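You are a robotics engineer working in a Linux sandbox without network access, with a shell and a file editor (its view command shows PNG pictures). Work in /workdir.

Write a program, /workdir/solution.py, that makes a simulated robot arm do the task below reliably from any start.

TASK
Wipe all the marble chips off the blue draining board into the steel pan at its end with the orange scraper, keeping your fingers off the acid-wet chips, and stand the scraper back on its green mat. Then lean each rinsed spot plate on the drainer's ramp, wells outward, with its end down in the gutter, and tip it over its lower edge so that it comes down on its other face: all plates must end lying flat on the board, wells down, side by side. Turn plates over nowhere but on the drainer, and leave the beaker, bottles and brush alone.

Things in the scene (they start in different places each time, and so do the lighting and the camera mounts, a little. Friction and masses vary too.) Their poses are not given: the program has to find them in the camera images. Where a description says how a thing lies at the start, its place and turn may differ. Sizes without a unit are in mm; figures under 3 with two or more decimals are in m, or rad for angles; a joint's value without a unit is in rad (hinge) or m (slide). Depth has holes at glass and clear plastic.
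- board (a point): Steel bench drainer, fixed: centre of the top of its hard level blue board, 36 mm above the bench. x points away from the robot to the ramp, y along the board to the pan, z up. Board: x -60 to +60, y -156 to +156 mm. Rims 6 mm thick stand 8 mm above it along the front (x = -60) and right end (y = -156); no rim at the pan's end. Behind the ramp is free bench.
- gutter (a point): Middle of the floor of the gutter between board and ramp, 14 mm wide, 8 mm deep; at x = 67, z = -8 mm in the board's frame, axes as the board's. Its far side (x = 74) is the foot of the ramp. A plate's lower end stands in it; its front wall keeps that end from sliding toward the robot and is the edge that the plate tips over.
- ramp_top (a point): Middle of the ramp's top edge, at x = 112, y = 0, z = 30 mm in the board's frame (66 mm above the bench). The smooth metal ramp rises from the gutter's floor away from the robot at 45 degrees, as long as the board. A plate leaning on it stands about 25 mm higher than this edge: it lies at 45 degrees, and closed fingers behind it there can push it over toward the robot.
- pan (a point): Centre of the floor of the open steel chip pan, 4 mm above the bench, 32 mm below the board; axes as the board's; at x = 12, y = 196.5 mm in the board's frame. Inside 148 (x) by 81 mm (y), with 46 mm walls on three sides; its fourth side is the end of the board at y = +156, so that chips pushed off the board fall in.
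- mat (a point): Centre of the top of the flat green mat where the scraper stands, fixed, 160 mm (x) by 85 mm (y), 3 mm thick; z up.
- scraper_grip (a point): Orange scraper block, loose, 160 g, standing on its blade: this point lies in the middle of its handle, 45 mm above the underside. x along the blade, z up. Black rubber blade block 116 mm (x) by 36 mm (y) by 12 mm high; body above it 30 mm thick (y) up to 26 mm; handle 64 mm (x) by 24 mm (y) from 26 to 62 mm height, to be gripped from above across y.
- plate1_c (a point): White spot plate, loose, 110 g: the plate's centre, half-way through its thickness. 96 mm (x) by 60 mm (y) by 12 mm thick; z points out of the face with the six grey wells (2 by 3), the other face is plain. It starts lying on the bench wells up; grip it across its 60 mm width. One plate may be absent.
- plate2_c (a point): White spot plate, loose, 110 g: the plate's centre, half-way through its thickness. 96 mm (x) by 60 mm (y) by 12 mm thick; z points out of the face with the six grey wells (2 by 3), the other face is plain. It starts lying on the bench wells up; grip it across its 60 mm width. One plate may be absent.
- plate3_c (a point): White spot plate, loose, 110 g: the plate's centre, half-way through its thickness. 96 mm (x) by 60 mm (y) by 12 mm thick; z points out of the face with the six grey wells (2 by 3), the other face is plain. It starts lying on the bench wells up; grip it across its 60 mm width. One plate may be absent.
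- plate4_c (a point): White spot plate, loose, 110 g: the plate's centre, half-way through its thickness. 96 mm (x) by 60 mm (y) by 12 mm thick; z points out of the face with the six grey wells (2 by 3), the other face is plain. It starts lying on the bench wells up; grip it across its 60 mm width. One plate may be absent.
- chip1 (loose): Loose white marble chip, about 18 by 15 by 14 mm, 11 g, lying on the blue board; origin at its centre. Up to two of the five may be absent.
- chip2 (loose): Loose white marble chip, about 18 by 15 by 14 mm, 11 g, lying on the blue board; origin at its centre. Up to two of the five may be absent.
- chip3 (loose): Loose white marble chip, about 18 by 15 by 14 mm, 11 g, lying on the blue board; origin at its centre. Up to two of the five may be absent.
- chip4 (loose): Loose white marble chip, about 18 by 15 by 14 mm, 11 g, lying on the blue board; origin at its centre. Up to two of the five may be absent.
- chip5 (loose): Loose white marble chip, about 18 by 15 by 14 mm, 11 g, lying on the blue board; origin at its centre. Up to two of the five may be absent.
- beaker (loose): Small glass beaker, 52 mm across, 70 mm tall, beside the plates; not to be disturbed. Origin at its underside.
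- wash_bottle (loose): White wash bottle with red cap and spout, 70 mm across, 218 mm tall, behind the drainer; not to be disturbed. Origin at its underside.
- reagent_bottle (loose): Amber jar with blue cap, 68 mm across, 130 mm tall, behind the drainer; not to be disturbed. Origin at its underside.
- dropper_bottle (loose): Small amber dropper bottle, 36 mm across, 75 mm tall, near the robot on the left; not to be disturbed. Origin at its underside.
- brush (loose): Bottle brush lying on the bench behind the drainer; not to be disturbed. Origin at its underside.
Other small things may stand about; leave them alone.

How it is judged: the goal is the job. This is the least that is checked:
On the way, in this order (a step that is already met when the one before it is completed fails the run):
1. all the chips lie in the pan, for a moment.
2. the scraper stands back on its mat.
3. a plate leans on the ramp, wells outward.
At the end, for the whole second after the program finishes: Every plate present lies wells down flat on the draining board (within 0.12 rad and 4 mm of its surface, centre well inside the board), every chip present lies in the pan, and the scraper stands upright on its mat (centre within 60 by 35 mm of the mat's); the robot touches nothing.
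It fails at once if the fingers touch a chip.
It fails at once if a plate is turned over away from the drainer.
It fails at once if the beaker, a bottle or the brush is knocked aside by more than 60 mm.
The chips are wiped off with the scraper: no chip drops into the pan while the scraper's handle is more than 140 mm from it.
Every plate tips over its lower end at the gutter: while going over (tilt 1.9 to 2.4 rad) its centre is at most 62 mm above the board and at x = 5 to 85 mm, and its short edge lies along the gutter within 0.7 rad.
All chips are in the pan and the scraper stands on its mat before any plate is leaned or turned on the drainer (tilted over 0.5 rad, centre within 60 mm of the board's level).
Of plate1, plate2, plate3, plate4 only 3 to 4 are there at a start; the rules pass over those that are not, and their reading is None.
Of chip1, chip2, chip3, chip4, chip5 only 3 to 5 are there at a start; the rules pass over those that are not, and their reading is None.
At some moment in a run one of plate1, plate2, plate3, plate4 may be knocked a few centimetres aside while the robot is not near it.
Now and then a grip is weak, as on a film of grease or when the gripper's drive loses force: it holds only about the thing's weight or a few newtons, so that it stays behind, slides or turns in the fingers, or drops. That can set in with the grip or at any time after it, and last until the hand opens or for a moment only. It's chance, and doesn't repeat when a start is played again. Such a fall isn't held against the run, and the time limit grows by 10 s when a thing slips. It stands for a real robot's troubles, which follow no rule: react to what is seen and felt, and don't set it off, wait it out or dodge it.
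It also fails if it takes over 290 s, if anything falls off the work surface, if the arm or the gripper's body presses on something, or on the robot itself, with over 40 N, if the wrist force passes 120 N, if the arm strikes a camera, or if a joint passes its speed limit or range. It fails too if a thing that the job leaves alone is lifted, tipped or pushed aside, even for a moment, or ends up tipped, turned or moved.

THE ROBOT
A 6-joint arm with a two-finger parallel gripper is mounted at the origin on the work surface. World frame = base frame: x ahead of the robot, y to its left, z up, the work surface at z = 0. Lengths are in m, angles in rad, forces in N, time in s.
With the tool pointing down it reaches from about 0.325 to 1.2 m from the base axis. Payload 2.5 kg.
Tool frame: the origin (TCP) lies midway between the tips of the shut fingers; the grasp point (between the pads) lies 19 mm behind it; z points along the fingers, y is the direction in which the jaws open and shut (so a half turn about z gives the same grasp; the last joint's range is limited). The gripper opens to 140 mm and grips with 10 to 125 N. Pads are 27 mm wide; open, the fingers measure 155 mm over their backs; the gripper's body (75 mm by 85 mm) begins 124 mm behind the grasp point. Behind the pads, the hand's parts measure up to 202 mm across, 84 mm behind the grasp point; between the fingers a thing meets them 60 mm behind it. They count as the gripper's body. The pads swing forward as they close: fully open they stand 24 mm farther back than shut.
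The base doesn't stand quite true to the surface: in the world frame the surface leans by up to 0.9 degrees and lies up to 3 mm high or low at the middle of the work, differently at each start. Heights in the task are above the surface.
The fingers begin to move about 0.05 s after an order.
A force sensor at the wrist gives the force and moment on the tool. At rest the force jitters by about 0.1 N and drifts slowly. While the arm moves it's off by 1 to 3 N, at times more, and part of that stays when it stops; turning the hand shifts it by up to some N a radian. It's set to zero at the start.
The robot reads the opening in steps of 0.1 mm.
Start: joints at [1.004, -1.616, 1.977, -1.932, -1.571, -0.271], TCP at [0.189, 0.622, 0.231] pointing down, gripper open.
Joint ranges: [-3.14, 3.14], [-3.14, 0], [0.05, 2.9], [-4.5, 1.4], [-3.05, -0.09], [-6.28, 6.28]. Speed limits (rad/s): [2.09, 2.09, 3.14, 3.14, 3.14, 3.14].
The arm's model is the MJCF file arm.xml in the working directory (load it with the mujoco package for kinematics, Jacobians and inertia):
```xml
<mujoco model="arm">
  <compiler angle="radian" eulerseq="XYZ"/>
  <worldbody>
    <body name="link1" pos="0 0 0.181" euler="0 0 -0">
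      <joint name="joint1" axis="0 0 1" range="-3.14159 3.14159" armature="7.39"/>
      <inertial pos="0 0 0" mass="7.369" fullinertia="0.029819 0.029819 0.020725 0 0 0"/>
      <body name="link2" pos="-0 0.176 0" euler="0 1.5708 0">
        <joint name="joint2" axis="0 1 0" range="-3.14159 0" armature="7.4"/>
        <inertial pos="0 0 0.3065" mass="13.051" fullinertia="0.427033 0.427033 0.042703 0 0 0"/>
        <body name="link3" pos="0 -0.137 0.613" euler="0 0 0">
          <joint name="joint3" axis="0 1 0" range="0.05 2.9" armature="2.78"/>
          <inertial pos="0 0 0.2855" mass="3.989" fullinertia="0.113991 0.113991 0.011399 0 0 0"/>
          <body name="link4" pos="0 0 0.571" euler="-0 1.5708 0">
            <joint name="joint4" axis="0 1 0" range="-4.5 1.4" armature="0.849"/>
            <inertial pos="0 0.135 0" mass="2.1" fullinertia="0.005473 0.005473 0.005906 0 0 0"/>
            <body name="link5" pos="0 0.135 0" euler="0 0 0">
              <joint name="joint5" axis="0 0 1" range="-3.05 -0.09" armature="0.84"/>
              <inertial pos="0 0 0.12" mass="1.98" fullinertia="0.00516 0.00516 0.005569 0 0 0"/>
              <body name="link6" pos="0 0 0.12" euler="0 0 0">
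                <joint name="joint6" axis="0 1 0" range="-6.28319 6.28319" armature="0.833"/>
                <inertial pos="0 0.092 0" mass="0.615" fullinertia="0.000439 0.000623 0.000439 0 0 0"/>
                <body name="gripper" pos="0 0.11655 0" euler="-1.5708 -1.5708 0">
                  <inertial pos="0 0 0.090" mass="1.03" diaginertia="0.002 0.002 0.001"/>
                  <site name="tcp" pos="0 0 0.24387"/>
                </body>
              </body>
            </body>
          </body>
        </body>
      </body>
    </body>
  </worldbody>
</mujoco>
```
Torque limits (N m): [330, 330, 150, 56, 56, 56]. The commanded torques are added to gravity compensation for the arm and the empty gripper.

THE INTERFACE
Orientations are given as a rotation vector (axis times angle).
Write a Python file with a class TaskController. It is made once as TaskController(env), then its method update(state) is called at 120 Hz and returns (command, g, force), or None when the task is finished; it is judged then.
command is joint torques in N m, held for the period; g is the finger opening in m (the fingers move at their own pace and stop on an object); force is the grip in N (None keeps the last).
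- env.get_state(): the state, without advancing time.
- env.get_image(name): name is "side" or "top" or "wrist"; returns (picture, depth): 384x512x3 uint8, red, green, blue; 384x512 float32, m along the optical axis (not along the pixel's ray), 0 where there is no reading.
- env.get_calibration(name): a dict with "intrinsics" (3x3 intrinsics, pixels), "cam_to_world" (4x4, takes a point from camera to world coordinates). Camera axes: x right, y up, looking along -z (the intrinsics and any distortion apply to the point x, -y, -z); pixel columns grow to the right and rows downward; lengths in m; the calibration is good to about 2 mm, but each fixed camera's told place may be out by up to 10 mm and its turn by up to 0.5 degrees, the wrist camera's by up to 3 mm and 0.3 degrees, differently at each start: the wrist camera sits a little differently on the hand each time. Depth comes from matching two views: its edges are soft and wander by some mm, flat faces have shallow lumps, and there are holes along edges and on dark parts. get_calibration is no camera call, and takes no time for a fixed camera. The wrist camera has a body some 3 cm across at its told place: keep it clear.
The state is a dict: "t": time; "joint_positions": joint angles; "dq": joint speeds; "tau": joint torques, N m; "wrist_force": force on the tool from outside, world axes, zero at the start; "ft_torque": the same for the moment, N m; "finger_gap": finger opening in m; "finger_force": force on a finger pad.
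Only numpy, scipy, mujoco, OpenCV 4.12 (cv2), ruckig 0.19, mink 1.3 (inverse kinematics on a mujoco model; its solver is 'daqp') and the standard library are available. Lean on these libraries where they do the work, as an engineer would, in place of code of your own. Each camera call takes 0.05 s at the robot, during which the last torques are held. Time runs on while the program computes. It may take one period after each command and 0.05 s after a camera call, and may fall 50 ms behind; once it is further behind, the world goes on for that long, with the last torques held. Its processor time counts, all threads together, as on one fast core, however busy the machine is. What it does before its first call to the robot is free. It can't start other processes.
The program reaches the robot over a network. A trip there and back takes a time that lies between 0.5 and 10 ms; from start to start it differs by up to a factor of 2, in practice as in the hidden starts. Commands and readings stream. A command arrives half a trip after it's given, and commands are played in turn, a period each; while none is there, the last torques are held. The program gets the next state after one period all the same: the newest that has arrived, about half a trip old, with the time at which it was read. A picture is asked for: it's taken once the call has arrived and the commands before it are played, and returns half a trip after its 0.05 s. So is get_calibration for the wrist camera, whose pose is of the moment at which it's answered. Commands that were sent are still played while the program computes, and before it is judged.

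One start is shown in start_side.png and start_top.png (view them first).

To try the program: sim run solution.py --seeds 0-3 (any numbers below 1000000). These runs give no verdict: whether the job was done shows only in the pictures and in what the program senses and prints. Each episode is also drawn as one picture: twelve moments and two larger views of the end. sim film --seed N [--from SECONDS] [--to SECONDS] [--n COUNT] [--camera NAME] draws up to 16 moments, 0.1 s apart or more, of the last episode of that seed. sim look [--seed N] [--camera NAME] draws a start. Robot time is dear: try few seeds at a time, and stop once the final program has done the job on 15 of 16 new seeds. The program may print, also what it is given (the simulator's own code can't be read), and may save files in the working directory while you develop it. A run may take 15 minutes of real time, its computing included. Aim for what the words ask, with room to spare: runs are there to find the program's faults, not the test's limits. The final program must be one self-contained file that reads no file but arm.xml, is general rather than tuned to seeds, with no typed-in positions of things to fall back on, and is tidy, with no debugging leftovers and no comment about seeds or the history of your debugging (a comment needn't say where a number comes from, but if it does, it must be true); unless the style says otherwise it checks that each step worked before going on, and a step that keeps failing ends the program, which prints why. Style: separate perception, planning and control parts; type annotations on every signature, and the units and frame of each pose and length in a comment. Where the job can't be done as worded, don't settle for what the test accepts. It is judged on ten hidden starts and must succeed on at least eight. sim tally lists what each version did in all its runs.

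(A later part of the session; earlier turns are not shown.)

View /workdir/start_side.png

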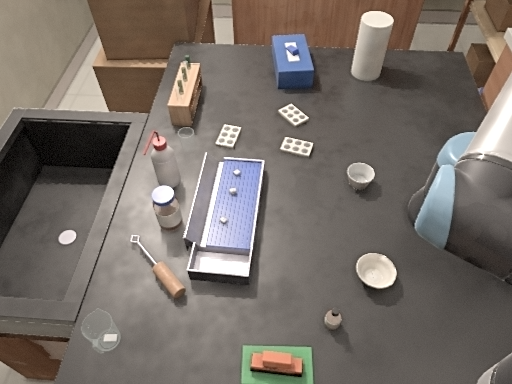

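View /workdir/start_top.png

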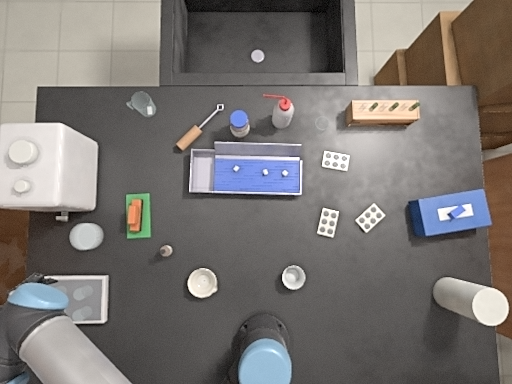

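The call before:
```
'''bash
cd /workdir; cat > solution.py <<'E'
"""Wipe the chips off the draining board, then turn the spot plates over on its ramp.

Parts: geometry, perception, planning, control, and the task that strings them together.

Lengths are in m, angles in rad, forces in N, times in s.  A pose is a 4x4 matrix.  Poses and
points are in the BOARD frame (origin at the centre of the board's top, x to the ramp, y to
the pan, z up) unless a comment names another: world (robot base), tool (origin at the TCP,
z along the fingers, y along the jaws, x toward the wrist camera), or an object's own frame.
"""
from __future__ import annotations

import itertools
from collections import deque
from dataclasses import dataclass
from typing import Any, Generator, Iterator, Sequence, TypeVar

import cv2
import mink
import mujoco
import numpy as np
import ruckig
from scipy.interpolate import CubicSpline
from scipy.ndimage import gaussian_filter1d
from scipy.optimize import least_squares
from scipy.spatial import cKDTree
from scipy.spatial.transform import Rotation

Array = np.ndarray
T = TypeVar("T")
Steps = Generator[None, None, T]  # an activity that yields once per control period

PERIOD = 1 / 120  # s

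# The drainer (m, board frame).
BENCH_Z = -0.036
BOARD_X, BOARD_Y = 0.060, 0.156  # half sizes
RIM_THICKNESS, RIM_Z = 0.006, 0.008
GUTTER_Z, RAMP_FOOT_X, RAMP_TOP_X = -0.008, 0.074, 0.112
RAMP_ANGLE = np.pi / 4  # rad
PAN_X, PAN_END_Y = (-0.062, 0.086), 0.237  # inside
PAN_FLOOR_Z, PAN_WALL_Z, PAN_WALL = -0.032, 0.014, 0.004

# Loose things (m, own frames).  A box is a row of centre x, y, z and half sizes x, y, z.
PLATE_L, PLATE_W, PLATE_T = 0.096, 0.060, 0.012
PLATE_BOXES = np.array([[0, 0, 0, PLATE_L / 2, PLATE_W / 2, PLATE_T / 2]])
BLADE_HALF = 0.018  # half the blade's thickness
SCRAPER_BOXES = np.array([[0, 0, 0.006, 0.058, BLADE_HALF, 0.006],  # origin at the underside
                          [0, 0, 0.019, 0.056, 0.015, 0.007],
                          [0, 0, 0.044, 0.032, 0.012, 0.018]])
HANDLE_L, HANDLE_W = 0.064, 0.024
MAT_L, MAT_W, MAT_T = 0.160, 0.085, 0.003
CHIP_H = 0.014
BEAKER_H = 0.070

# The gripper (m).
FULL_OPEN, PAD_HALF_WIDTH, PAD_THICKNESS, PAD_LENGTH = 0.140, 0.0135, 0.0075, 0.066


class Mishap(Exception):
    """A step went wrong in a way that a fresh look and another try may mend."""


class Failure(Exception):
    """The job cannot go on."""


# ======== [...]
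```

        self.frame = np.eye(4)  # world pose of the frame in which tool poses are given
        self.state: dict[str, Any] = {}
        self.q: Array | None = None  # joint reference
        self.dq, self.ddq, self.integral = np.zeros(6), np.zeros(6), np.zeros(6)
        self.forces: deque[Array] = deque(maxlen=12)  # world axes
        self.opening, self.grip_force = FULL_OPEN, 40.0
        self.held_width: float | None = None  # m, finger gap while something is gripped

    def sense(self, state: dict[str, Any]) -> None:
        self.state = state
        self.forces.append(np.array(state["wrist_force"]))
        if self.q is None:
            self.q = np.array(state["joint_positions"])

    def torque(self) -> Array:
        """Computed-torque PID toward the joint reference."""
        self.data.qpos[:], self.data.qvel[:] = self.state["joint_positions"], self.dq
        error = self.q - self.data.qpos
        self.integral = np.clip(self.integral + self.KI * PERIOD * error, -3, 3)
        self.data.qacc[:] = (self.ddq + self.KP * error + self.integral
                             + self.KD * (self.dq - self.state["dq"]))
        mujoco.mj_inverse(self.model, self.data)
        return np.clip(self.data.qfrc_inverse + self.DAMPING * self.dq,
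                       -self.TORQUE_LIMITS, self.TORQUE_LIMITS)

    def tool(self, measured: bool = False) -> Array:
        """Tool pose, as commanded or as measured."""
        self.configuration.update(self.state["joint_positions"] if measured else self.q)
        world = self.configuration.get_transform_frame_to_world("tcp", "site").as_matrix()
        return inverse(self.frame) @ world

    def bearing(self) -> float:
        """Heading (rad) of the tool, unwrapped to match the last joint's winding."""
        wound = self.q[0] - self.q[5]
        return wound + wrap(heading(self.tool()) - wound)

    def solve(self, path: Sequence[Array]) -> Array:
        """Joint angles along a tool path that begins at the present pose."""
        self.configuration.update(self.q)
        joints = [self.q.copy()]
        for frame in path[1:]:
            self.reach.set_target(mink.SE3.from_matrix(self.frame @ frame))
            for _ in range(12):
                step = mink.solve_ik(self.configuration, [self.reach], 1.0, "daqp",
                                     damping=1e-9, limits=self.limits)
                self.configuration.integrate_inplace(step, 1.0)
                if np.abs(step).max() < 2e-3:
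                    break
            if np.linalg.norm(self.reach.compute_error(self.configuration)) > 1e-3:
                raise Mishap("a pose is out of the arm's reach")
            joints.append(self.configuration.q.copy())
        return np.array(joints)

    def wait(self, duration: float) -> Steps[None]:
        for _ in range(round(duration / PERIOD)):
            yield

    def follow(self, path: Sequence[Array], speed: float, touch: float | None = None) -> Steps[bool]:
        """Run along a tool path at up to `speed` (m/s).

        With `touch` (N), stop and return True on being pushed upward that hard.  Raises Mishap
        after stopping for any other bump, or because what was gripped is gone.
        """
        joints = self.solve(path)
        beat = max(max(separation(a, b)[0] for a, b in zip(path, path[1:])) / speed, 1e-3,
                   (np.abs(np.diff(joints, axis=0)) / (0.6 * self.SPEED_LIMITS)).max())
        knots = beat * np.arange(len(path))  # s that it would take at full speed
        spline = CubicSpline(knots, joints)
        clock, now, following = ruckig.Ruckig(1, PERIOD), ruckig.InputParameter(1), ruckig.OutputParameter(1)
        now.current_position, now.target_position = [0.0], [knots[-1]]
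        now.max_velocity, now.max_acceleration, now.max_jerk = [1.0], [3.0], [20.0]
        yield from self.wait(0.04)
        rest, trouble, running = np.mean(self.forces, axis=0), None, True
        while running:
            running = clock.update(now, following) == ruckig.Result.Working
            following.pass_to_input(now)
            s, rate, gain = now.current_position[0], now.current_velocity[0], now.current_acceleration[0]
            self.q, self.dq = spline(s), spline(s, 1) * rate
            self.ddq = spline(s, 2) * rate ** 2 + spline(s, 1) * gain
            yield
            force = np.mean(list(self.forces)[-3:], axis=0) - rest
            bumped = np.linalg.norm(force) > self.BUMP
            touched = touch is not None and force[2] > touch
            if touched or (bumped and speed * rate < 0.12):
                self.q = np.array(self.state["joint_positions"])
                self.dq, self.ddq = np.zeros(6), np.zeros(6)
                if touched:
                    return True
                raise Mishap("the hand met something in its way")
            lost = self.held_width is not None and self.state["finger_gap"] < self.held_width - 0.006
            if trouble is None and (bumped or lost):
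                trouble = "the hand met something in its way" if bumped else "the grip was lost"
                now.control_interface = ruckig.ControlInterface.Velocity
                now.max_acceleration, now.max_jerk = [6.0], [80.0]
        self.dq, self.ddq = np.zeros(6), np.zeros(6)
        if trouble:
            raise Mishap(trouble)
        return False

    def move(self, goal: Array, speed: float, touch: float | None = None) -> Steps[bool]:
        """Move the tool straight to a pose; see `follow`."""
        distance, angle = separation(self.tool(), goal)
        if distance < 2e-4 and angle < 1e-3:
            return False
        return (yield from self.follow(straight(self.tool(), goal, self.bearing())[0], speed, touch))

    def set_fingers(self, opening: float) -> Steps[None]:
        """Let go of anything held and bring the fingers to a gap (m)."""
        self.opening, self.held_width = opening, None
        for _ in range(round(1.0 / PERIOD)):
            if abs(self.state["finger_gap"] - opening) < 0.001:
                break
            yield
        yield from self.wait(0.05)

    def grip(self, width: float, force: float) -> Steps[None]:
        """Shut the fingers with `force` (N) on something `width` (m) wide."""
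        self.opening, self.grip_force = 0.0, force
        yield from self.wait(0.45)
        if abs(self.state["finger_gap"] - width) > 0.004:
            raise Mishap(f"the fingers shut to {1000 * self.state['finger_gap']:.0f} mm, "
                         f"not {1000 * width:.0f} mm")
        self.held_width = width

    def holding(self) -> bool:
        return self.held_width is not None and self.state["finger_gap"] > self.held_width - 0.006


# ======================================================================================
# The task
# ======================================================================================

TRAVEL, CAREFUL, WIPING, FEELING = 0.40, 0.12, 0.08, 0.012  # m/s
OVERVIEW = tool_down((0.125, 0.0, 0.215))  # the wrist camera sees the whole drainer from here


@dataclass
class Load:
    """What the hand carries."""
    boxes: Array  # its shape (own frame)
    grasp: Grasp
    hold: Array  # its pose in the tool frame, as last seen
    origin: Array  # tool pose at which it was picked up


class TaskController:
    """Runs the job one control period at a time."""

    def __init__(self, env: Any) -> None:
        self.env, self.arm = env, Arm()
        self.mount = np.eye(4)  # wrist camera, tool frame
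        self.cameras: dict[str, Array] = {}  # fixed cameras, world frame
        self.intrinsics: dict[str, Array] = {}
        self.drainer = drainer_points()
        self.bystanders = np.empty((0, 3))
        self.chips: list[Array] = []
        self.scraper = self.mat = np.eye(4)
        self.bench_plates: list[Plate] = []
        self.drainer_plates: list[Plate] = []
        self.load: Load | None = None
        self.job = self.run()

    def update(self, state: dict[str, Any]) -> tuple[Array, float, float] | None:
        self.arm.sense(state)
        try:
            next(self.job)
        except StopIteration:
            return None
        except (Failure, Mishap) as reason:
            self.report(f"giving up: {reason}")
            return None
        return self.arm.torque(), self.arm.opening, self.arm.grip_force

    def report(self, message: str) -> None:
        print(f"{self.arm.state['t']:6.1f} s  {message}")

    def run(self) -> Steps[None]:
        yield from self.survey()
        yield from self.clear_chips()
        yield from self.turn_plates()
        self.report("done")

    # ---- Looking -------------------------------------------------------------------

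    def look(self, name: str = "wrist", at_hand: bool = False) -> Steps[View]:
        """Take a picture with the arm at rest; `at_hand` keeps what is as near as the fingers."""
        yield from self.arm.wait(0.15)
        rgb, depth = self.env.get_image(name)
        if name == "wrist":
            camera, hand_range = self.arm.tool(measured=True) @ self.mount, 0.12 if at_hand else 0.235
        else:
            camera, hand_range = inverse(self.arm.frame) @ self.cameras[name], 0.0
        view = View(rgb, depth, self.intrinsics[name], camera, hand_range)
        yield from self.arm.wait(0.05)
        return view

    def look_at(self, point: Array) -> Steps[View]:
        """Look down on a point from nearby, with the fingers out of the way."""
        goal = tool_down((point[0] + 0.035, point[1], max(0.10, point[2] + 0.10)))
        while clearance([goal], hand_boxes(FULL_OPEN), self.bystanders) < 0.02:
            goal = shifted(goal, z=0.03)
        yield from self.travel(goal, FULL_OPEN)
        return (yield from self.look())

    def survey(self) -> Steps[None]:
        """Find the drainer, calibrate the cameras against it, and map what stands about."""
        arm = self.arm
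        yield from arm.wait(0.3)
        for name in ("top", "wrist"):
            calibration = self.env.get_calibration(name)
            self.intrinsics[name] = calibration["intrinsics"]
            self.cameras[name] = calibration["cam_to_world"]
        self.mount = inverse(arm.tool(measured=True)) @ self.cameras.pop("wrist")
        top = yield from self.look("top")
        board_from_top = refine_board(top, find_board(top))
        yield from arm.wait(0.1)

        # Until the board is located, poses are in the world frame.
        stops = [tool_down((-0.068, 0, 0.23), 0.0), tool_down((0.11, 0, 0.26), 0.0),
                 tool_down((0.068, 0, 0.23), -np.pi + 0.05)]
        views, tools = [], []
        for stop in stops:
            yield from arm.move(board_from_top @ stop, TRAVEL)
            views.append((yield from self.look()))
            tools.append(arm.tool(measured=True))
        boards = []
        for view in views[::2]:
            boards.append(refine_board(view, board_from_top))
            yield from arm.wait(0.05)
        correction = calibrate_mount(tools[::2], boards)
        self.mount = correction @ self.mount
        arm.frame = tools[0] @ correction @ inverse(tools[0]) @ boards[0]

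        top.move_to(inverse(board_from_top) @ top.camera)
        for view, tool in zip(views, tools):
            view.move_to(inverse(arm.frame) @ tool @ self.mount)
        self.chips = find_chips(views[0])[0]
        yield from self.map_bench(top, views)
        yield from self.touch_bench()
        self.cameras["top"] = arm.frame @ top.camera
        self.report(f"found {len(self.chips)} chips and {len(self.bench_plates)} plates")

    def map_bench(self, top: View, close_ups: Sequence[View]) -> Steps[None]:
        """Find the plates and the scraper, and note all else as something to keep clear of."""
        self.bench_plates = find_resting_plates(top)
        yield from self.arm.wait(0.05)
        scraper = find_scraper(top)
        if scraper is None:
            raise Failure("the scraper is not in sight")
        self.scraper = self.mat = scraper
        clouds = [find_glassware(top)]
        for view in (top, *close_ups):
            yield from self.arm.wait(0.05)
            clouds.append(find_standing(view))
        points = np.vstack(clouds)
        world = apply(self.arm.frame, points)
        off_robot = (world[:, 0] > 0.30) | (np.hypot(world[:, 0], world[:, 1]) > 0.2) & (world[:, 2] < 0.15)
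        points = points[off_robot]
        self.bystanders = points[box_distance(apply(inverse(scraper), points), SCRAPER_BOXES) > 0.015]

    def touch_bench(self) -> Steps[None]:
        """Feel for the bench, which gives what the pictures cannot: the wrist camera's height."""
        spots = [tool_down((-0.115, y, BENCH_Z)) for y in np.linspace(0.15, -0.15, 11)]
        obstacles = self.obstacles()
        spot = max(spots, key=lambda s: clearance([s], hand_boxes(0.0), obstacles))
        yield from self.travel(shifted(spot, z=0.09), 0.0)
        yield from self.arm.move(shifted(spot, z=0.008), CAREFUL)
        yield from self.arm.wait(0.15)
        if not (yield from self.arm.move(shifted(spot, z=-0.008), 0.008, touch=4.0)):
            raise Failure("the bench is not where the cameras see it")
        error = self.arm.tool()[2, 3] - BENCH_Z
        self.arm.frame = self.arm.frame @ pose((0, 0, error))
        self.mount = shifted(self.mount, z=-error)
        yield from self.arm.move(shifted(spot, z=0.11), TRAVEL)

    # ---- Moving and handling -------------------------------------------------------

    def obstacles(self, but: Plate | None = None, scraper: bool = True) -> Array:
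        """Points of all that the hand could run into, less the thing that it is after."""
        clouds = [self.drainer, self.bystanders, *self.chips]
        slab = box_points(PLATE_BOXES)
        clouds += [apply(p.pose, slab) for p in self.bench_plates + self.drainer_plates if p is not but]
        if scraper and not (self.load and self.load.boxes is SCRAPER_BOXES):
            clouds.append(apply(self.scraper, box_points(SCRAPER_BOXES, 0.008)))
        return np.vstack(clouds)

    def room(self, path: Sequence[Array], gap: float, obstacles: Array) -> float:
        """Clearance (m) of the hand and its load along a tool path."""
        room = clearance(path, hand_boxes(gap), obstacles)
        if self.load:
            room = min(room, clearance([f @ self.load.hold for f in path], self.load.boxes, obstacles))
        return room

    def travel(self, goal: Array, opening: float | None = None) -> Steps[None]:
        """Take the tool to a pose by a clear way, with the fingers at `opening` (m) on arrival."""
        arm, obstacles = self.arm, self.obstacles()
        start, gap = arm.tool(), arm.state["finger_gap"]
        narrow = gap if opening is None else min(gap, opening)
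        wide = gap if opening is None else max(gap, opening)
        early = opening is not None and self.room([start], wide, obstacles) > 0.015
        width = wide if early else max(narrow, gap)
        needed = min(0.018, self.room([start, goal], width, obstacles) - 0.003)
        for stops in routes(start, goal):
            path, bearing = [start], arm.bearing()
            for stop in stops:
                leg, bearing = straight(path[-1], stop, bearing)
                path += leg[1:]
            yield
            if self.room(path, width, obstacles) > needed:
                break
        else:
            raise Mishap("there is no clear way to the next pose")
        if early or (opening is not None and opening < gap):
            arm.opening = opening
        for stop in stops:
            yield from arm.move(stop, TRAVEL)
        if opening is not None:
            yield from arm.set_fingers(opening)

    def choose_grasp(self, thing: Array, grasps: Sequence[Grasp],
                     obstacles: Array) -> Steps[tuple[float, Grasp, Array] | None]:
        """Merit, grasp and tool pose for the best way to take the thing at this pose."""
        obstacles = obstacles[np.linalg.norm(obstacles[:, :2] - thing[:2, 3], axis=1) < 0.3]
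        best = None
        for grasp, way in itertools.product(grasps, (thing, half_turned(thing))):
            tool = way @ inverse(grasp.hold)
            wrist = apply(self.arm.frame @ tool, np.array([0, 0, -0.36]))  # world frame
            cost = (grasp.cost + 0.0008 * abs(wrap(heading(tool) - np.pi))
                    + 0.2 * max(0.0, 0.42 - np.hypot(*wrist[:2])))
            if (np.pi - tilt(tool) > 0.9 or np.hypot(*wrist[:2]) < 0.33
                    or (best and 0.012 - cost <= best[0])):
                continue
            path, boxes = [tool, shifted(tool, z=0.025), shifted(tool, z=0.05)], hand_boxes(grasp.opening)
            room = clearance(path, boxes, obstacles)
            merit = min(room, 0.012) - cost
            if room > 0.0012 and (best is None or merit > best[0]):
                if clearance(path, boxes, self.bystanders) > 0.004:
                    best = merit, grasp, tool
            yield
        return best

    def pick(self, grasp: Grasp, tool: Array, boxes: Array, force: float) -> Steps[None]:
        """Come down on a thing and grip it."""
        yield from self.travel(shifted(tool, z=0.05), grasp.opening)
        yield from self.arm.move(shifted(tool, z=0.016), CAREFUL, touch=8.0)
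        blocked = yield from self.arm.move(tool, 0.04, touch=7.0)
        if blocked and self.arm.tool()[2, 3] > tool[2, 3] + 0.002:
            raise Mishap("a finger came down on something")
        if blocked:
            yield from self.arm.move(shifted(self.arm.tool(), z=0.003), CAREFUL)
        yield from self.arm.grip(grasp.width, force)
        self.load = Load(boxes, grasp, inverse(self.arm.tool()) @ tool @ grasp.hold, self.arm.tool())

    def put_down(self, target: Array) -> Steps[None]:
        """Lower the load from just above until it rests at the target pose, and let go."""
        tool = target @ inverse(self.load.hold)
        if not (yield from self.arm.move(shifted(tool, z=0.006), 0.06, touch=7.0)):
            yield from self.arm.wait(0.1)
            yield from self.arm.move(shifted(tool, z=-0.002), FEELING, touch=3.0)
        yield from self.release()

    def release(self) -> Steps[None]:
        opening, self.load = self.load.grasp.opening, None
        yield from self.arm.set_fingers(opening)
        yield from self.arm.move(shifted(self.arm.tool(), z=0.05), 2 * CAREFUL)

    def recover(self, mishap: Mishap) -> Steps[None]:
        """Get the hand empty and clear.  What it still holds goes back where it came from."""
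        self.report(f"{mishap}; looking again")
        arm = self.arm
        for _ in range(3):
            try:
                if self.load and arm.holding():
                    origin = self.load.origin
                    if separation(arm.tool(), origin)[0] > 0.02:
                        yield from arm.move(shifted(arm.tool(), z=0.02), CAREFUL)
                        yield from self.travel(shifted(origin, z=0.07))
                    yield from arm.move(shifted(origin, z=0.001), 0.04, touch=7.0)
                    self.note_load()
                    yield from self.release()
                    return
                self.note_load()
                self.load = None
                gap = arm.state["finger_gap"]
                yield from arm.set_fingers(gap + 0.008 if arm.opening == 0 and gap > 0.002 else arm.opening)
                yield from arm.move(shifted(arm.tool(), z=0.06), CAREFUL)
                return
            except Mishap as another:
                self.report(str(another))
        raise Failure("the hand cannot get clear")

    def note_load(self) -> None:
        """Remember that the load is to be looked for under the hand."""
        if self.load is None:
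            return
        place = self.arm.tool() @ self.load.hold
        place[2, 3] = support_height(place[:3, 3]) + PLATE_T / 2
        if self.load.boxes is SCRAPER_BOXES:
            self.scraper = place
        else:
            self.bench_plates.append(Plate(pose(place[:3, 3]), True))

    # ---- The chips -----------------------------------------------------------------

    def clear_chips(self) -> Steps[None]:
        """Wipe until the board is bare and the scraper stands on its mat."""
        mat_seen = False
        for _ in range(7):
            try:
                view = yield from self.locate_scraper()
                if not mat_seen:
                    mat, mat_seen = find_mat(view), True
                    self.mat = self.scraper if mat is None else mat
                elif (yield from self.wiping_done()):
                    self.report("the chips are in the pan and the scraper is on its mat")
                    return
                yield from self.use_scraper()
            except Mishap as mishap:
                yield from self.recover(mishap)
        raise Failure("the chips could not be wiped off and the scraper put back")

    def locate_scraper(self) -> Steps[View]:
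        view = yield from self.look_at(self.scraper[:3, 3] + (0, 0, 0.04))
        scraper = find_scraper(view, self.scraper[:3, 3])
        if scraper is None:
            view = yield from self.look_at(self.scraper[:3, 3] + (0, 0, 0.18))
            scraper = find_scraper(view, self.scraper[:3, 3])
        if scraper is None:
            raise Mishap("the scraper is not in sight")
        self.scraper = scraper
        return view

    def wiping_done(self) -> Steps[bool]:
        yield from self.travel(OVERVIEW, FULL_OPEN)
        self.chips, any_in_pan = find_chips((yield from self.look()))
        offset = apply(inverse(self.mat), self.scraper[:3, 3])
        on_mat = tilt(self.scraper) < 0.1 and (np.abs(offset) < (0.03, 0.02, 0.006)).all()
        if on_mat and not self.chips and not any_in_pan:
            raise Failure("the chips are neither on the board nor in the pan")
        return on_mat and not self.chips

    def use_scraper(self) -> Steps[None]:
        """Take the scraper, make one stroke if there are chips, and stand it on its mat."""
        choice = yield from self.choose_grasp(self.scraper, scraper_grasps(self.scraper),
                                              self.obstacles(scraper=False))
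        if choice is None:
            raise Failure("the scraper lies where it cannot be gripped")
        _, grasp, tool = choice
        yield from self.pick(grasp, tool, SCRAPER_BOXES, 60.0)
        upright = grasp.width == HANDLE_W
        hover = 0.03 if upright else 0.06  # m, underside above the board's level
        yield from self.arm.move(shifted(tool, z=max(0.025, hover - self.scraper[2, 3])), 2 * CAREFUL)
        if upright and self.chips:
            yield from self.wipe(hover)

        def room(target: Array) -> float:
            tool = target @ inverse(self.load.hold)
            return (self.room([tool], grasp.opening, self.bystanders)
                    - 0.001 * abs(wrap(heading(tool) - np.pi)))

        target = max((self.mat, half_turned(self.mat)), key=room)
        yield from self.travel(shifted(target, z=hover - target[2, 3]) @ inverse(self.load.hold))
        if upright:
            yield from self.check_scraper(0.025, 0.5)
        yield from self.put_down(target)
        self.scraper = target

    def check_scraper(self, slide: float, turn: float) -> Steps[None]:
        """See how the scraper sits in the fingers; it may have shifted so far (m, rad)."""
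        view = yield from self.look(at_hand=True)
        tool = self.arm.tool(measured=True)
        clouds = [c for c in orange_clouds(view) if np.linalg.norm(c.mean(axis=0) - tool[:3, 3]) < 0.08]
        if not clouds:
            raise Mishap("the scraper is not in the hand")
        misfit, scraper = fit_scraper(np.vstack(clouds), tool @ self.load.hold)
        seen = inverse(tool) @ scraper
        distance, angle = separation(seen, self.load.grasp.hold)
        if misfit > 0.0025 or distance > slide or angle > turn:
            raise Mishap("the scraper has shifted in the fingers")
        if distance > 0.003 or angle > 0.04:
            self.load.hold = seen

    def wipe(self, hover: float) -> Steps[None]:
        """One stroke from behind the last chip to the pan."""
        arm = self.arm

        def tool_at(x: float, y: float, z: float) -> Array:
            """Tool pose that holds the blade square to the board with its underside here."""
            return pose((x, y, z)) @ inverse(self.load.hold)

        x, y = plan_stroke(self.chips)
        inside = -BOARD_Y + BLADE_HALF + 0.003  # least y at which the blade clears the right rim
        y = max(y - 0.015, min(y, inside))
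        yield from self.travel(tool_at(x, y, hover))
        yield from self.check_scraper(0.008, 0.12)
        if y < inside - 0.004:
            # Too little room behind the chip: nudge it on with the blade skimming the rim.
            yield from self.skim(tool_at(x, y, RIM_Z))
            yield from arm.move(shifted(arm.tool(), y=inside + 0.006 - y), 0.04)
            yield from arm.move(shifted(arm.tool(), y=-0.006), 0.04)
        y = max(y, inside)
        yield from self.skim(tool_at(x, y, 0.0))
        yield from arm.move(shifted(arm.tool(), y=BOARD_Y + 0.004 - BLADE_HALF - y), WIPING)
        self.chips = []
        yield from arm.move(shifted(arm.tool(), y=-0.02, z=0.003), CAREFUL)
        yield from arm.move(shifted(arm.tool(), z=hover), CAREFUL)

    def skim(self, tool: Array) -> Steps[None]:
        """Feel for the surface that the blade should meet at this tool pose, and ease off it."""
        arm = self.arm
        yield from arm.move(shifted(tool, z=0.004), 0.05, touch=7.0)
        yield from arm.wait(0.1)
        touched = yield from arm.move(shifted(tool, z=-0.004), FEELING, touch=3.0)
        if not touched or arm.tool()[2, 3] > tool[2, 3] + 0.004:
            raise Mishap("the blade did not come down on the drainer")
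        yield from arm.move(shifted(arm.tool(), z=0.001), CAREFUL)

    # ---- The plates ----------------------------------------------------------------

    def turn_plates(self) -> Steps[None]:
        """Look at the drainer and do what it needs next, until all plates lie on it wells down."""
        can_tip = yield from self.map_ramp()
        count = max(3, len(self.bench_plates))
        slots = plan_slots(count, can_tip)
        most, setbacks = 0, 0
        while setbacks < 7:
            try:
                plates = self.drainer_plates
                turned = sorted((p for p in plates if not p.wells_seen), key=lambda p: p.pose[1, 3])
                taken, free = sorted(slots[:len(turned)]), slots[len(turned):]
                astray = [(p, y) for p, y in zip(turned, taken)
                          if not is_laid(p) or any(intrudes(p, other) for other in free)]
                setbacks = 0 if len(turned) > most else setbacks + 1
                most = max(most, len(turned))
                station = next((y for y in free if can_tip[round(1000 * y)]), None)
                face_up = [p for p in plates if p.wells_seen]
                if face_up and is_leaning(face_up[0]) and self.can_tip(face_up[0]):
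                    yield from self.tip(face_up[0])
                elif astray:
                    yield from self.tidy(astray)
                elif face_up and free:
                    yield from self.turn(face_up, station, free[0])
                elif free:
                    yield from self.turn((yield from self.seek_plates()), station, free[0])
                elif count < 4 and (yield from self.scan_bench()):
                    count += 1
                    slots = plan_slots(count, can_tip)
                else:
                    self.report(f"{count} plates lie wells down on the board")
                    return
            except Mishap as mishap:
                yield from self.recover(mishap)
            yield from self.travel(OVERVIEW, FULL_OPEN)
            self.note_plates((yield from self.look()), np.zeros(3), 0.0)
        raise Failure("the plates keep going wrong")

    def map_ramp(self) -> Steps[dict[int, bool]]:
        """For y in mm along the ramp, whether there is room to lean a plate and tip it."""
        behind = self.bystanders[np.linalg.norm(self.bystanders[:, :2] - (0.15, 0), axis=1) < 0.3]
        hold, reach, can_tip = leaning_grasps()[0], round(1000 * SLOT_REACH), {}
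        for y in range(-reach, reach + 1, 3):
            plate = leaning_pose(y / 1000)
            tool = plate @ inverse(hold.hold)
            can_tip[y] = (clearance([plate], PLATE_BOXES, behind) > 0.007
                          and clearance([tool], hand_boxes(hold.opening), behind) > 0.010
                          and plan_push(y / 1000, behind) is not None)
            yield
        return can_tip

    def can_tip(self, plate: Plate) -> bool:
        y = plate.pose[1, 3]
        return (plan_push(y, self.bystanders) is not None and abs(y) < SLOT_REACH + 0.008
                and not any(intrudes(p, y) for p in self.drainer_plates if p is not plate))

    def note_plates(self, view: View, centre: Array, radius: float) -> list[Plate]:
        """Update the plates on record from a view, and return those now seen near `centre`.

        Those on record within `radius` (m) of it are taken to be in view; a radius of 0 stands
        for the drainer.
        """
        def covered(plate: Plate) -> bool:
            if radius == 0:
                return bool(over_drainer(plate.pose[:3, 3], 0.01))
            return np.linalg.norm(plate.pose[:2, 3] - centre[:2]) < radius

        seen = find_resting_plates(view)
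        known = seen + [p for p in self.bench_plates + self.drainer_plates if not covered(p)
                        and all(separation(p.pose, s.pose)[0] > 0.055 for s in seen)]
        self.drainer_plates = [p for p in known if over_drainer(p.pose[:3, 3], 0.01)]
        self.bench_plates = [p for p in known if not over_drainer(p.pose[:3, 3], 0.01)]
        return seen

    def scan_bench(self) -> Steps[bool]:
        """Search the bench for plates with the top camera."""
        seen = find_resting_plates((yield from self.look("top")))
        self.bench_plates = [p for p in seen if not over_drainer(p.pose[:3, 3], 0.01)]
        return bool(self.bench_plates)

    def seek_plates(self) -> Steps[list[Plate]]:
        """Go and have a close look at the plates on the bench; those seen there are returned."""
        if not self.bench_plates and not (yield from self.scan_bench()):
            yield from self.travel(tool_down((*self.mat[:2, 3], 0.22)))  # clears the top view
            if not (yield from self.scan_bench()):
                raise Mishap("a plate is missing")
        self.bench_plates.append(self.bench_plates.pop(0))
        place = self.bench_plates[-1].pose[:3, 3]
        seen = self.note_plates((yield from self.look_at(place)), place, 0.07)
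        near = [p for p in seen if np.linalg.norm(p.pose[:2, 3] - place[:2]) < 0.17
                and not over_drainer(p.pose[:3, 3], 0.01)]
        if not near:
            raise Mishap("a plate is not where it was")
        return sorted(near, key=lambda p: np.linalg.norm(p.pose[:2, 3] - place[:2]))

    def take_plate(self, plate: Plate, grasps: Sequence[Grasp]) -> Steps[bool]:
        """Pick the plate up, if there is room for the fingers."""
        choice = yield from self.choose_grasp(plate.pose, grasps, self.obstacles(but=plate))
        if choice is None:
            return False
        _, grasp, tool = choice
        yield from self.pick(grasp, tool, PLATE_BOXES, 50.0)
        self.bench_plates = [p for p in self.bench_plates if p is not plate]
        self.drainer_plates = [p for p in self.drainer_plates if p is not plate]
        yield from self.arm.move(shifted(tool, z=max(0.03, 0.045 - plate.pose[2, 3])), 2 * CAREFUL)
        return True

    def place_plate(self, target: Array) -> Steps[None]:
        """Carry the plate over its target pose, see how it sits in the fingers, and put it there."""
        yield from self.travel(shifted(target, z=0.035) @ inverse(self.load.hold))
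        view = yield from self.look(at_hand=True)
        tool = self.arm.tool(measured=True)
        if self.load.grasp.width == PLATE_W:
            plate = find_held_plate(view, tool)
            if plate is None:
                raise Mishap("the plate is not in the hand as it should be")
            seen = facing(inverse(tool) @ plate.pose, self.load.hold[:3, 0])
            distance, angle = separation(seen, self.load.hold)
            if distance > 0.015 or angle > 0.25:
                raise Mishap("the plate has shifted in the fingers")
            if distance > 0.002 or angle > 0.03:
                self.load.hold = seen
        yield from self.put_down(target)

    def turn(self, plates: Sequence[Plate], station: float, slot: float) -> Steps[None]:
        """Lean the first of the plates that can be gripped at y = `station`, and tip it over."""
        for plate in plates:
            if not plate.wells_seen:
                self.report("a plate has fallen wells down beside the drainer; laying it on the board")
                yield from self.tidy([(plate, slot)])
                return
            if (yield from self.take_plate(plate, leaning_grasps())):
                break
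        else:
            raise Mishap("there is no room to grip a plate")
        yield from self.place_plate(leaning_pose(station))
        self.drainer_plates.append(Plate(leaning_pose(station), True))
        place = leaning_pose(station)[:3, 3]
        yield from self.travel(tool_down((0.10, station, 0.11), lean=0.1), 0.10)
        seen = self.note_plates((yield from self.look()), place, 0.04)
        plate = next((p for p in seen if is_leaning(p)), None)
        if plate is None or not self.can_tip(plate):
            raise Mishap("the plate does not lean in the gutter as it should")
        yield from self.tip(plate)

    def tip(self, plate: Plate) -> Steps[None]:
        """Push a leaning plate over its lower edge with the shut fingers."""
        y = plate.pose[1, 3]
        path = push_path(y, plan_push(y, self.bystanders))
        yield from self.travel(backed_off(path[0], 0.045), 0.0)
        if (yield from self.arm.move(path[0], 0.08, touch=6.0)):
            raise Mishap("the fingers did not get behind the plate")
        yield from self.arm.follow(path, 0.07)
        self.drainer_plates = [p for p in self.drainer_plates if p is not plate]
        self.report(f"tipped a plate over at y = {1000 * y:.0f} mm")

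    def tidy(self, astray: Sequence[tuple[Plate, float]]) -> Steps[None]:
        """Move one of these wells-down plates to the y (m) that goes with it."""
        for plate, y in astray:
            if any(intrudes(p, y) for p in self.drainer_plates if p is not plate):
                continue
            if (yield from self.take_plate(plate, laying_grasps())):
                target = pose((REST_X, y, PLATE_T / 2))
                target = max((target, half_turned(target)),
                             key=lambda t: -abs(wrap(heading(t @ inverse(self.load.hold)) - 3.0)))
                yield from self.place_plate(target)
                self.report(f"laid a plate at y = {1000 * y:.0f} mm")
                return
        raise Mishap("there is no room to move a plate into its place")
E
cat > dev/off.py <<'E'
import sys,pickle,time,glob; sys.path.insert(0,'.')
from solution import *
np.set_printoptions(precision=1,suppress=True,linewidth=200)
def tm(f,*a):
    t=time.time();r=f(*a);TT[f.__name__]=max(TT.get(f.__name__,0),round((time.time()-t)*1e3));return r
def S(p): return None if p is None else np.r_[p[:3,3]*1e3,np.degrees([tilt(p),wrap(heading(p),np.pi)])]
TT={};out=[]
for f in sorted(glob.glob('dev/d*.pkl')):
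    log,ims=pickle.load(open(f,'rb'));print(f)
    V=[tm(View,i['im'],i['d'],i['c']['intrinsics'],i['c']['cam_to_world'],.235*(i['n']=='wrist')) for i in ims]
    b0=tm(find_board,V[0]);b=tm(refine_board,V[0],b0);B=[tm(refine_board,v,b) for v in V[3:]]
    c=tm(calibrate_mount,[i['T'] for i in ims[3:]],B);F=[i['T']@c@inverse(i['T'])@x for i,x in zip(ims[3:],B)]
    print(S(b0),S(b),S(B[0]),S(B[1]),S(F[0]),S(F[1]))
    V[0].move_to(inverse(b)@V[0].camera)
    for v,i in zip(V[2:],ims[2:]): v.move_to(inverse(F[0])@i['T']@c@inverse(i['T'])@v.camera)
    for v in [V[0]]+V[2:]:
        print('  plates',[(S(p.pose),p.wells_seen) for p in tm(find_resting_plates,v)])
        print('  scr',S(tm(find_scraper,v)),'mat',S(tm(find_mat,v)),'chips',len(tm(find_chips,v)[0]),find_chips(v)[1])
    P=np.vstack([tm(find_glassware,V[0])]+[tm(find_standing,v) for v in [V[0]]+V[2:]]);print(len(P))
    im=np.zeros((450,650),'u1');q=P[np.argsort(P[:,2])];r=(200-q[:,0]*500).astype(int);cc=(325-q[:,1]*500).astype(int);o=(r>=0)&(r<450)&(cc>=0)&(cc<650)
    im[r[o],cc[o]]=np.clip(q[o,2]*900+60,0,255);im=cv2.applyColorMap(cv2.dilate(im,np.ones((2,2))),cv2.COLORMAP_TURBO);cv2.rectangle(im,(325-78,200-56),(325+78,230),(255,255,255));out.append(im)
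print(TT)
cv2.imwrite('m.png',np.vstack([np.hstack(out[:3]),np.hstack(out[3:6])]))
E
python dev/off.py
```

View /workdir/m.png

```text
dev/d13.pkl
[571.3  97.1  46.    0.4  -3.3] [571.   98.6  46.    0.4  -3.4] [563.7  89.5  37.    0.4  -3.2] [561.5  93.2  36.9   0.8  -3.2] [562.7  91.4  36.8   0.6  -3.2] [562.7  91.4  36.8   0.6  -3.2]
  plates [(array([-399.1,  465.9,  -11. ,    0.4,    4.2]), False), (array([-403.4,  523.7,  -11.1,    0.4,    4.2]), False), (array([ -76.3, -250.9,  -30.1,    1.6,    1. ]), True), (array([ -62.2, -384.6,  -29.9,    1.1,  -63.3]), True), (array([ 124.3, -276. ,  -30.2,    1. ,  -73.9]), True), (array([  85.2, -414.3,  -29.9,    2. ,  -69. ]), True)]
  scr [-110.2  375.   -32.4    0.4  -11.7] mat None chips 1 False
  plates []
  scr [-112.4  378.   -33.3    1.9   -9.3] mat None chips 3 False
  plates [(array([ 124.3, -275.6,  -29.9,    0.1,  -75.7]), True), (array([ -63.2, -383.1,  -29.9,    0.1,  -67.4]), True), (array([ -77. , -250.6,  -29.9,    0.3,   -1.3]), True)]
  scr [-110.2  379.1  -33.3    0.4   -9.8] mat None chips 3 False
  plates [(array([ -65.4, -386.2,  -29.9,    0.2,  -64.5]), True), (array([ -79.2, -251. ,  -29.9,    0.2,   -2.3]), True), (array([  81.3, -417.1,  -29.9,    0.2,  -67.9]), True), (array([ 122.8, -277.7,  -30. ,    0.4,  -75.2]), True)]
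  scr [-112.1  377.1  -33.1    0.2   -9.7] mat None chips 3 False
28530
dev/d21.pkl
[585.3 -14.1  46.3   0.4  -5.7] [584.6 -13.7  46.3   0.4  -5.8] [577.9 -24.1  36.5   0.9  -5.6] [575.3 -23.4  36.    0.9  -5.6] [576.6 -23.7  36.2   0.9  -5.6] [576.6 -23.7  36.3   0.9  -5.6]
  plates [(array([-443.1,  563.1,  -12.2,    0.9,    9.9]), False), (array([-450.2,  622. ,  -12. ,    0.9,    6.9]), False), (array([-146.9, -155.4,  -30.8,    0.6,    4.5]), True), (array([  11.9, -380.4,  -31.3,    0.8,  -41.2]), True)]
  scr [-207.8  402.4  -33.8    0.6   -4.7] mat [-225.2  399.6  -33.     0.    -7.6] chips 3 False
  plates []
  scr [-204.2  403.2  -32.8    1.    -5.2] mat [-224.8  399.3  -33.     0.    -7.8] chips 1 False
  plates [(array([ -75.4, -265.5,  -29.9,    0.2,   11.6]), True)]
  scr [-207.5  403.7  -32.8    0.1   -5.5] mat None chips 4 False
  plates [(array([-147.8, -155.9,  -29.9,    0.2,    2.7]), True), (array([ -77.8, -268.2,  -29.9,    0.2,   11.9]), True)]
  scr [-209.6  401.9  -32.8    0.7   -5.3] mat [-226.1  402.   -33.     0.    -8. ] chips 4 False
27849
dev/d31.pkl
[607.9  10.3  40.4   1.3  -1.1] [607.9  11.6  40.4   1.3  -0.5] [598.7   6.   38.6   0.8  -0.6] [595.3  11.8  38.3   1.   -0.4] [597.1   8.9  38.5   0.9  -0.6] [597.1   8.9  38.5   0.9  -0.4]
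  plates [(array([-412.2,  568.9,  -11.6,    0.4,    2.6]), False), (array([-411.5,  628.1,  -11.2,    0.4,   -0.4]), False), (array([-239.5, -260.3,  -29.9,    0.4,  -48.7]), True), (array([-104.7, -335.2,  -30. ,    2.3,   18.3]), True), (array([  59.2, -294.5,  -30.1,    0.9,   42.1]), True)]
  scr [-132.   315.1  -33.7    1.8   -3.4] mat [-150.5  322.1  -33.     0.   -10.5] chips 2 False
  plates []
  scr [-136.5  314.5  -33.     0.7   -3.7] mat [-151.6  323.8  -33.     0.   -10.8] chips 2 False
  plates [(array([  59.7, -295.3,  -29.9,    0.2,   43.8]), True), (array([-106. , -335. ,  -29.9,    0.2,   19.1]), True)]
  scr [-133.2  315.5  -33.2    0.4   -4.2] mat None chips 3 False
  plates [(array([-107.8, -336. ,  -30. ,    0.1,   18.2]), True), (array([  59.2, -297.4,  -30. ,    0.1,   43.3]), True)]
  scr [-134.3  313.5  -33.     0.4   -4.2] mat [-151.7  323.8  -33.     0.   -10.7] chips 3 False
26768
dev/d32.pkl
[555.  119.5  46.3   0.4  -1.3] [555.5 120.9  46.3   0.4  -2.4] [557.3 106.2  39.7   0.4  -2.6] [556.3 103.   39.5   0.5  -2.5] [556.8 104.6  39.7   0.4  -2.6] [556.8 104.6  39.6   0.4  -2.5]
  plates [(array([-387.5,  459.2,  -10.2,    0.2,    2.5]), False), (array([-388.1,  519.2,  -10.1,    0.2,    2.5]), False), (array([-177.7, -365.1,  -29.8,    1. ,  -67.5]), True), (array([  -9.4, -452.6,  -31.1,    0.9,   55.1]), True), (array([  34. , -317.9,  -30.8,    0.7,   -3.6]), True)]
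  scr [-94.3 362.  -31.9   0.6   7.7] mat None chips 4 False
  plates []
  scr [-97.8 364.2 -33.2   1.3   9.2] mat [-107.1  359.7  -33.     0.     6.3] chips 4 False
  plates [(array([  33.4, -317.7,  -30. ,    0.2,   -4.5]), True)]
  scr [-95.7 364.3 -33.2   0.6   8.8] mat [-107.2  366.9  -33.     0.    12. ] chips 4 False
  plates [(array([-178.3, -364. ,  -29.8,    0.4,  -72.6]), True), (array([  32.2, -319.2,  -30. ,    0. ,   -4.5]), True)]
  scr [-93.2 363.7 -33.2   0.2   8.9] mat [-107.2  366.8  -33.     0.     9.4] chips 4 False
26652
dev/d35.pkl
[579.4  27.   44.8   0.6   6.1] [578.1  27.1  44.8   0.6   6.3] [578.   27.   34.7   0.6   6.5] [581.2  25.4  35.1   0.2   6.4] [579.6  26.2  34.8   0.4   6.5] [579.6  26.2  34.9   0.4   6.4]
  plates [(array([-303.9,  606.9,   -9.8,    0.9,   79.8]), False), (array([ -28.2, -273.8,  -31.2,    1.4,   31.4]), True), (array([ -96.2, -449.7,  -30.9,    1.4,   83.2]), True), (array([-204.4, -236.7,  -31. ,    2.6,  -80.6]), True)]
  scr [-90.3 395.8 -33.5   1.2   3.7] mat [-101.1  383.3  -33.     0.     7.3] chips 3 False
  plates []
  scr [-86.8 396.3 -33.1   0.6   5.2] mat [-100.   384.6  -33.     0.     8.4] chips 3 False
  plates [(array([ -30. , -273.4,  -29.9,    0.3,   29.6]), True), (array([-205.1, -235.9,  -30. ,    0.3,  -79.1]), True)]
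  scr [-88.5 396.3 -33.1   0.4   3.2] mat [-96.2 386.4 -33.    0.    8.1] chips 4 False
  plates [(array([-207.5, -236.8,  -29.8,    0.3,  -79.9]), True), (array([ -31.9, -274.8,  -29.9,    0.1,   30.1]), True)]
  scr [-94.2 394.3 -33.3   1.6   2.9] mat [-102.4  384.5  -33.     0.     8. ] chips 4 False
26883
dev/d36.pkl
[503.   74.1  41.9   0.8  -1.3] [504.   74.6  41.9   0.8  -1.1] [507.2  77.4  35.4   0.3  -1.4] [503.3  77.8  35.7   0.8  -1.2] [505.3  77.6  35.4   0.6  -1.4] [505.2  77.6  35.4   0.6  -1.2]
  plates [(array([-325.9,  497.4,  -11.8,    1. ,    3.5]), False), (array([-329.4,  555.3,  -10.9,    1. ,    3.5]), False), (array([ 132.5, -370.2,  -29.9,    1.4,   80.6]), True), (array([   3.6, -495.9,  -30.9,    1.7,  -69.8]), True), (array([ 171.6, -183.4,  -30.5,    0.5,   82.6]), True)]
  scr [-74.5 409.9 -33.6   2.   15.4] mat [-70.1 420.3 -33.    0.   12.6] chips 4 False
  plates []
  scr [-75.5 410.4 -33.    0.4  13.5] mat [-71.3 419.7 -33.    0.   13.9] chips 4 False
  plates [(array([ 175.4, -181.6,  -29.9,    0.2,   79.2]), True), (array([ 137.1, -371.2,  -29.8,    0.1,   78.3]), True), (array([  -1.6, -329.7,  -29.8,    0.1,   53.1]), True)]
  scr [-78.2 409.3 -33.2   1.3  13. ] mat [-70.6 420.  -33.    0.   12.6] chips 5 False
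  plates [(array([  -3.3, -331.5,  -29.9,    0.2,   53. ]), True), (array([ 134.5, -372.2,  -29.9,    0.3,   78.7]), True)]
  scr [-77.9 421.7 -11.3  78.6  13.1] mat None chips 5 False
28004
{'View': 2782, 'find_board': 646, 'refine_board': 41, 'calibrate_mount': 24, 'find_resting_plates': 456, 'find_scraper': 282, 'find_mat': 7, 'find_chips': 78, 'find_glassware': 16, 'find_standing': 46}
```

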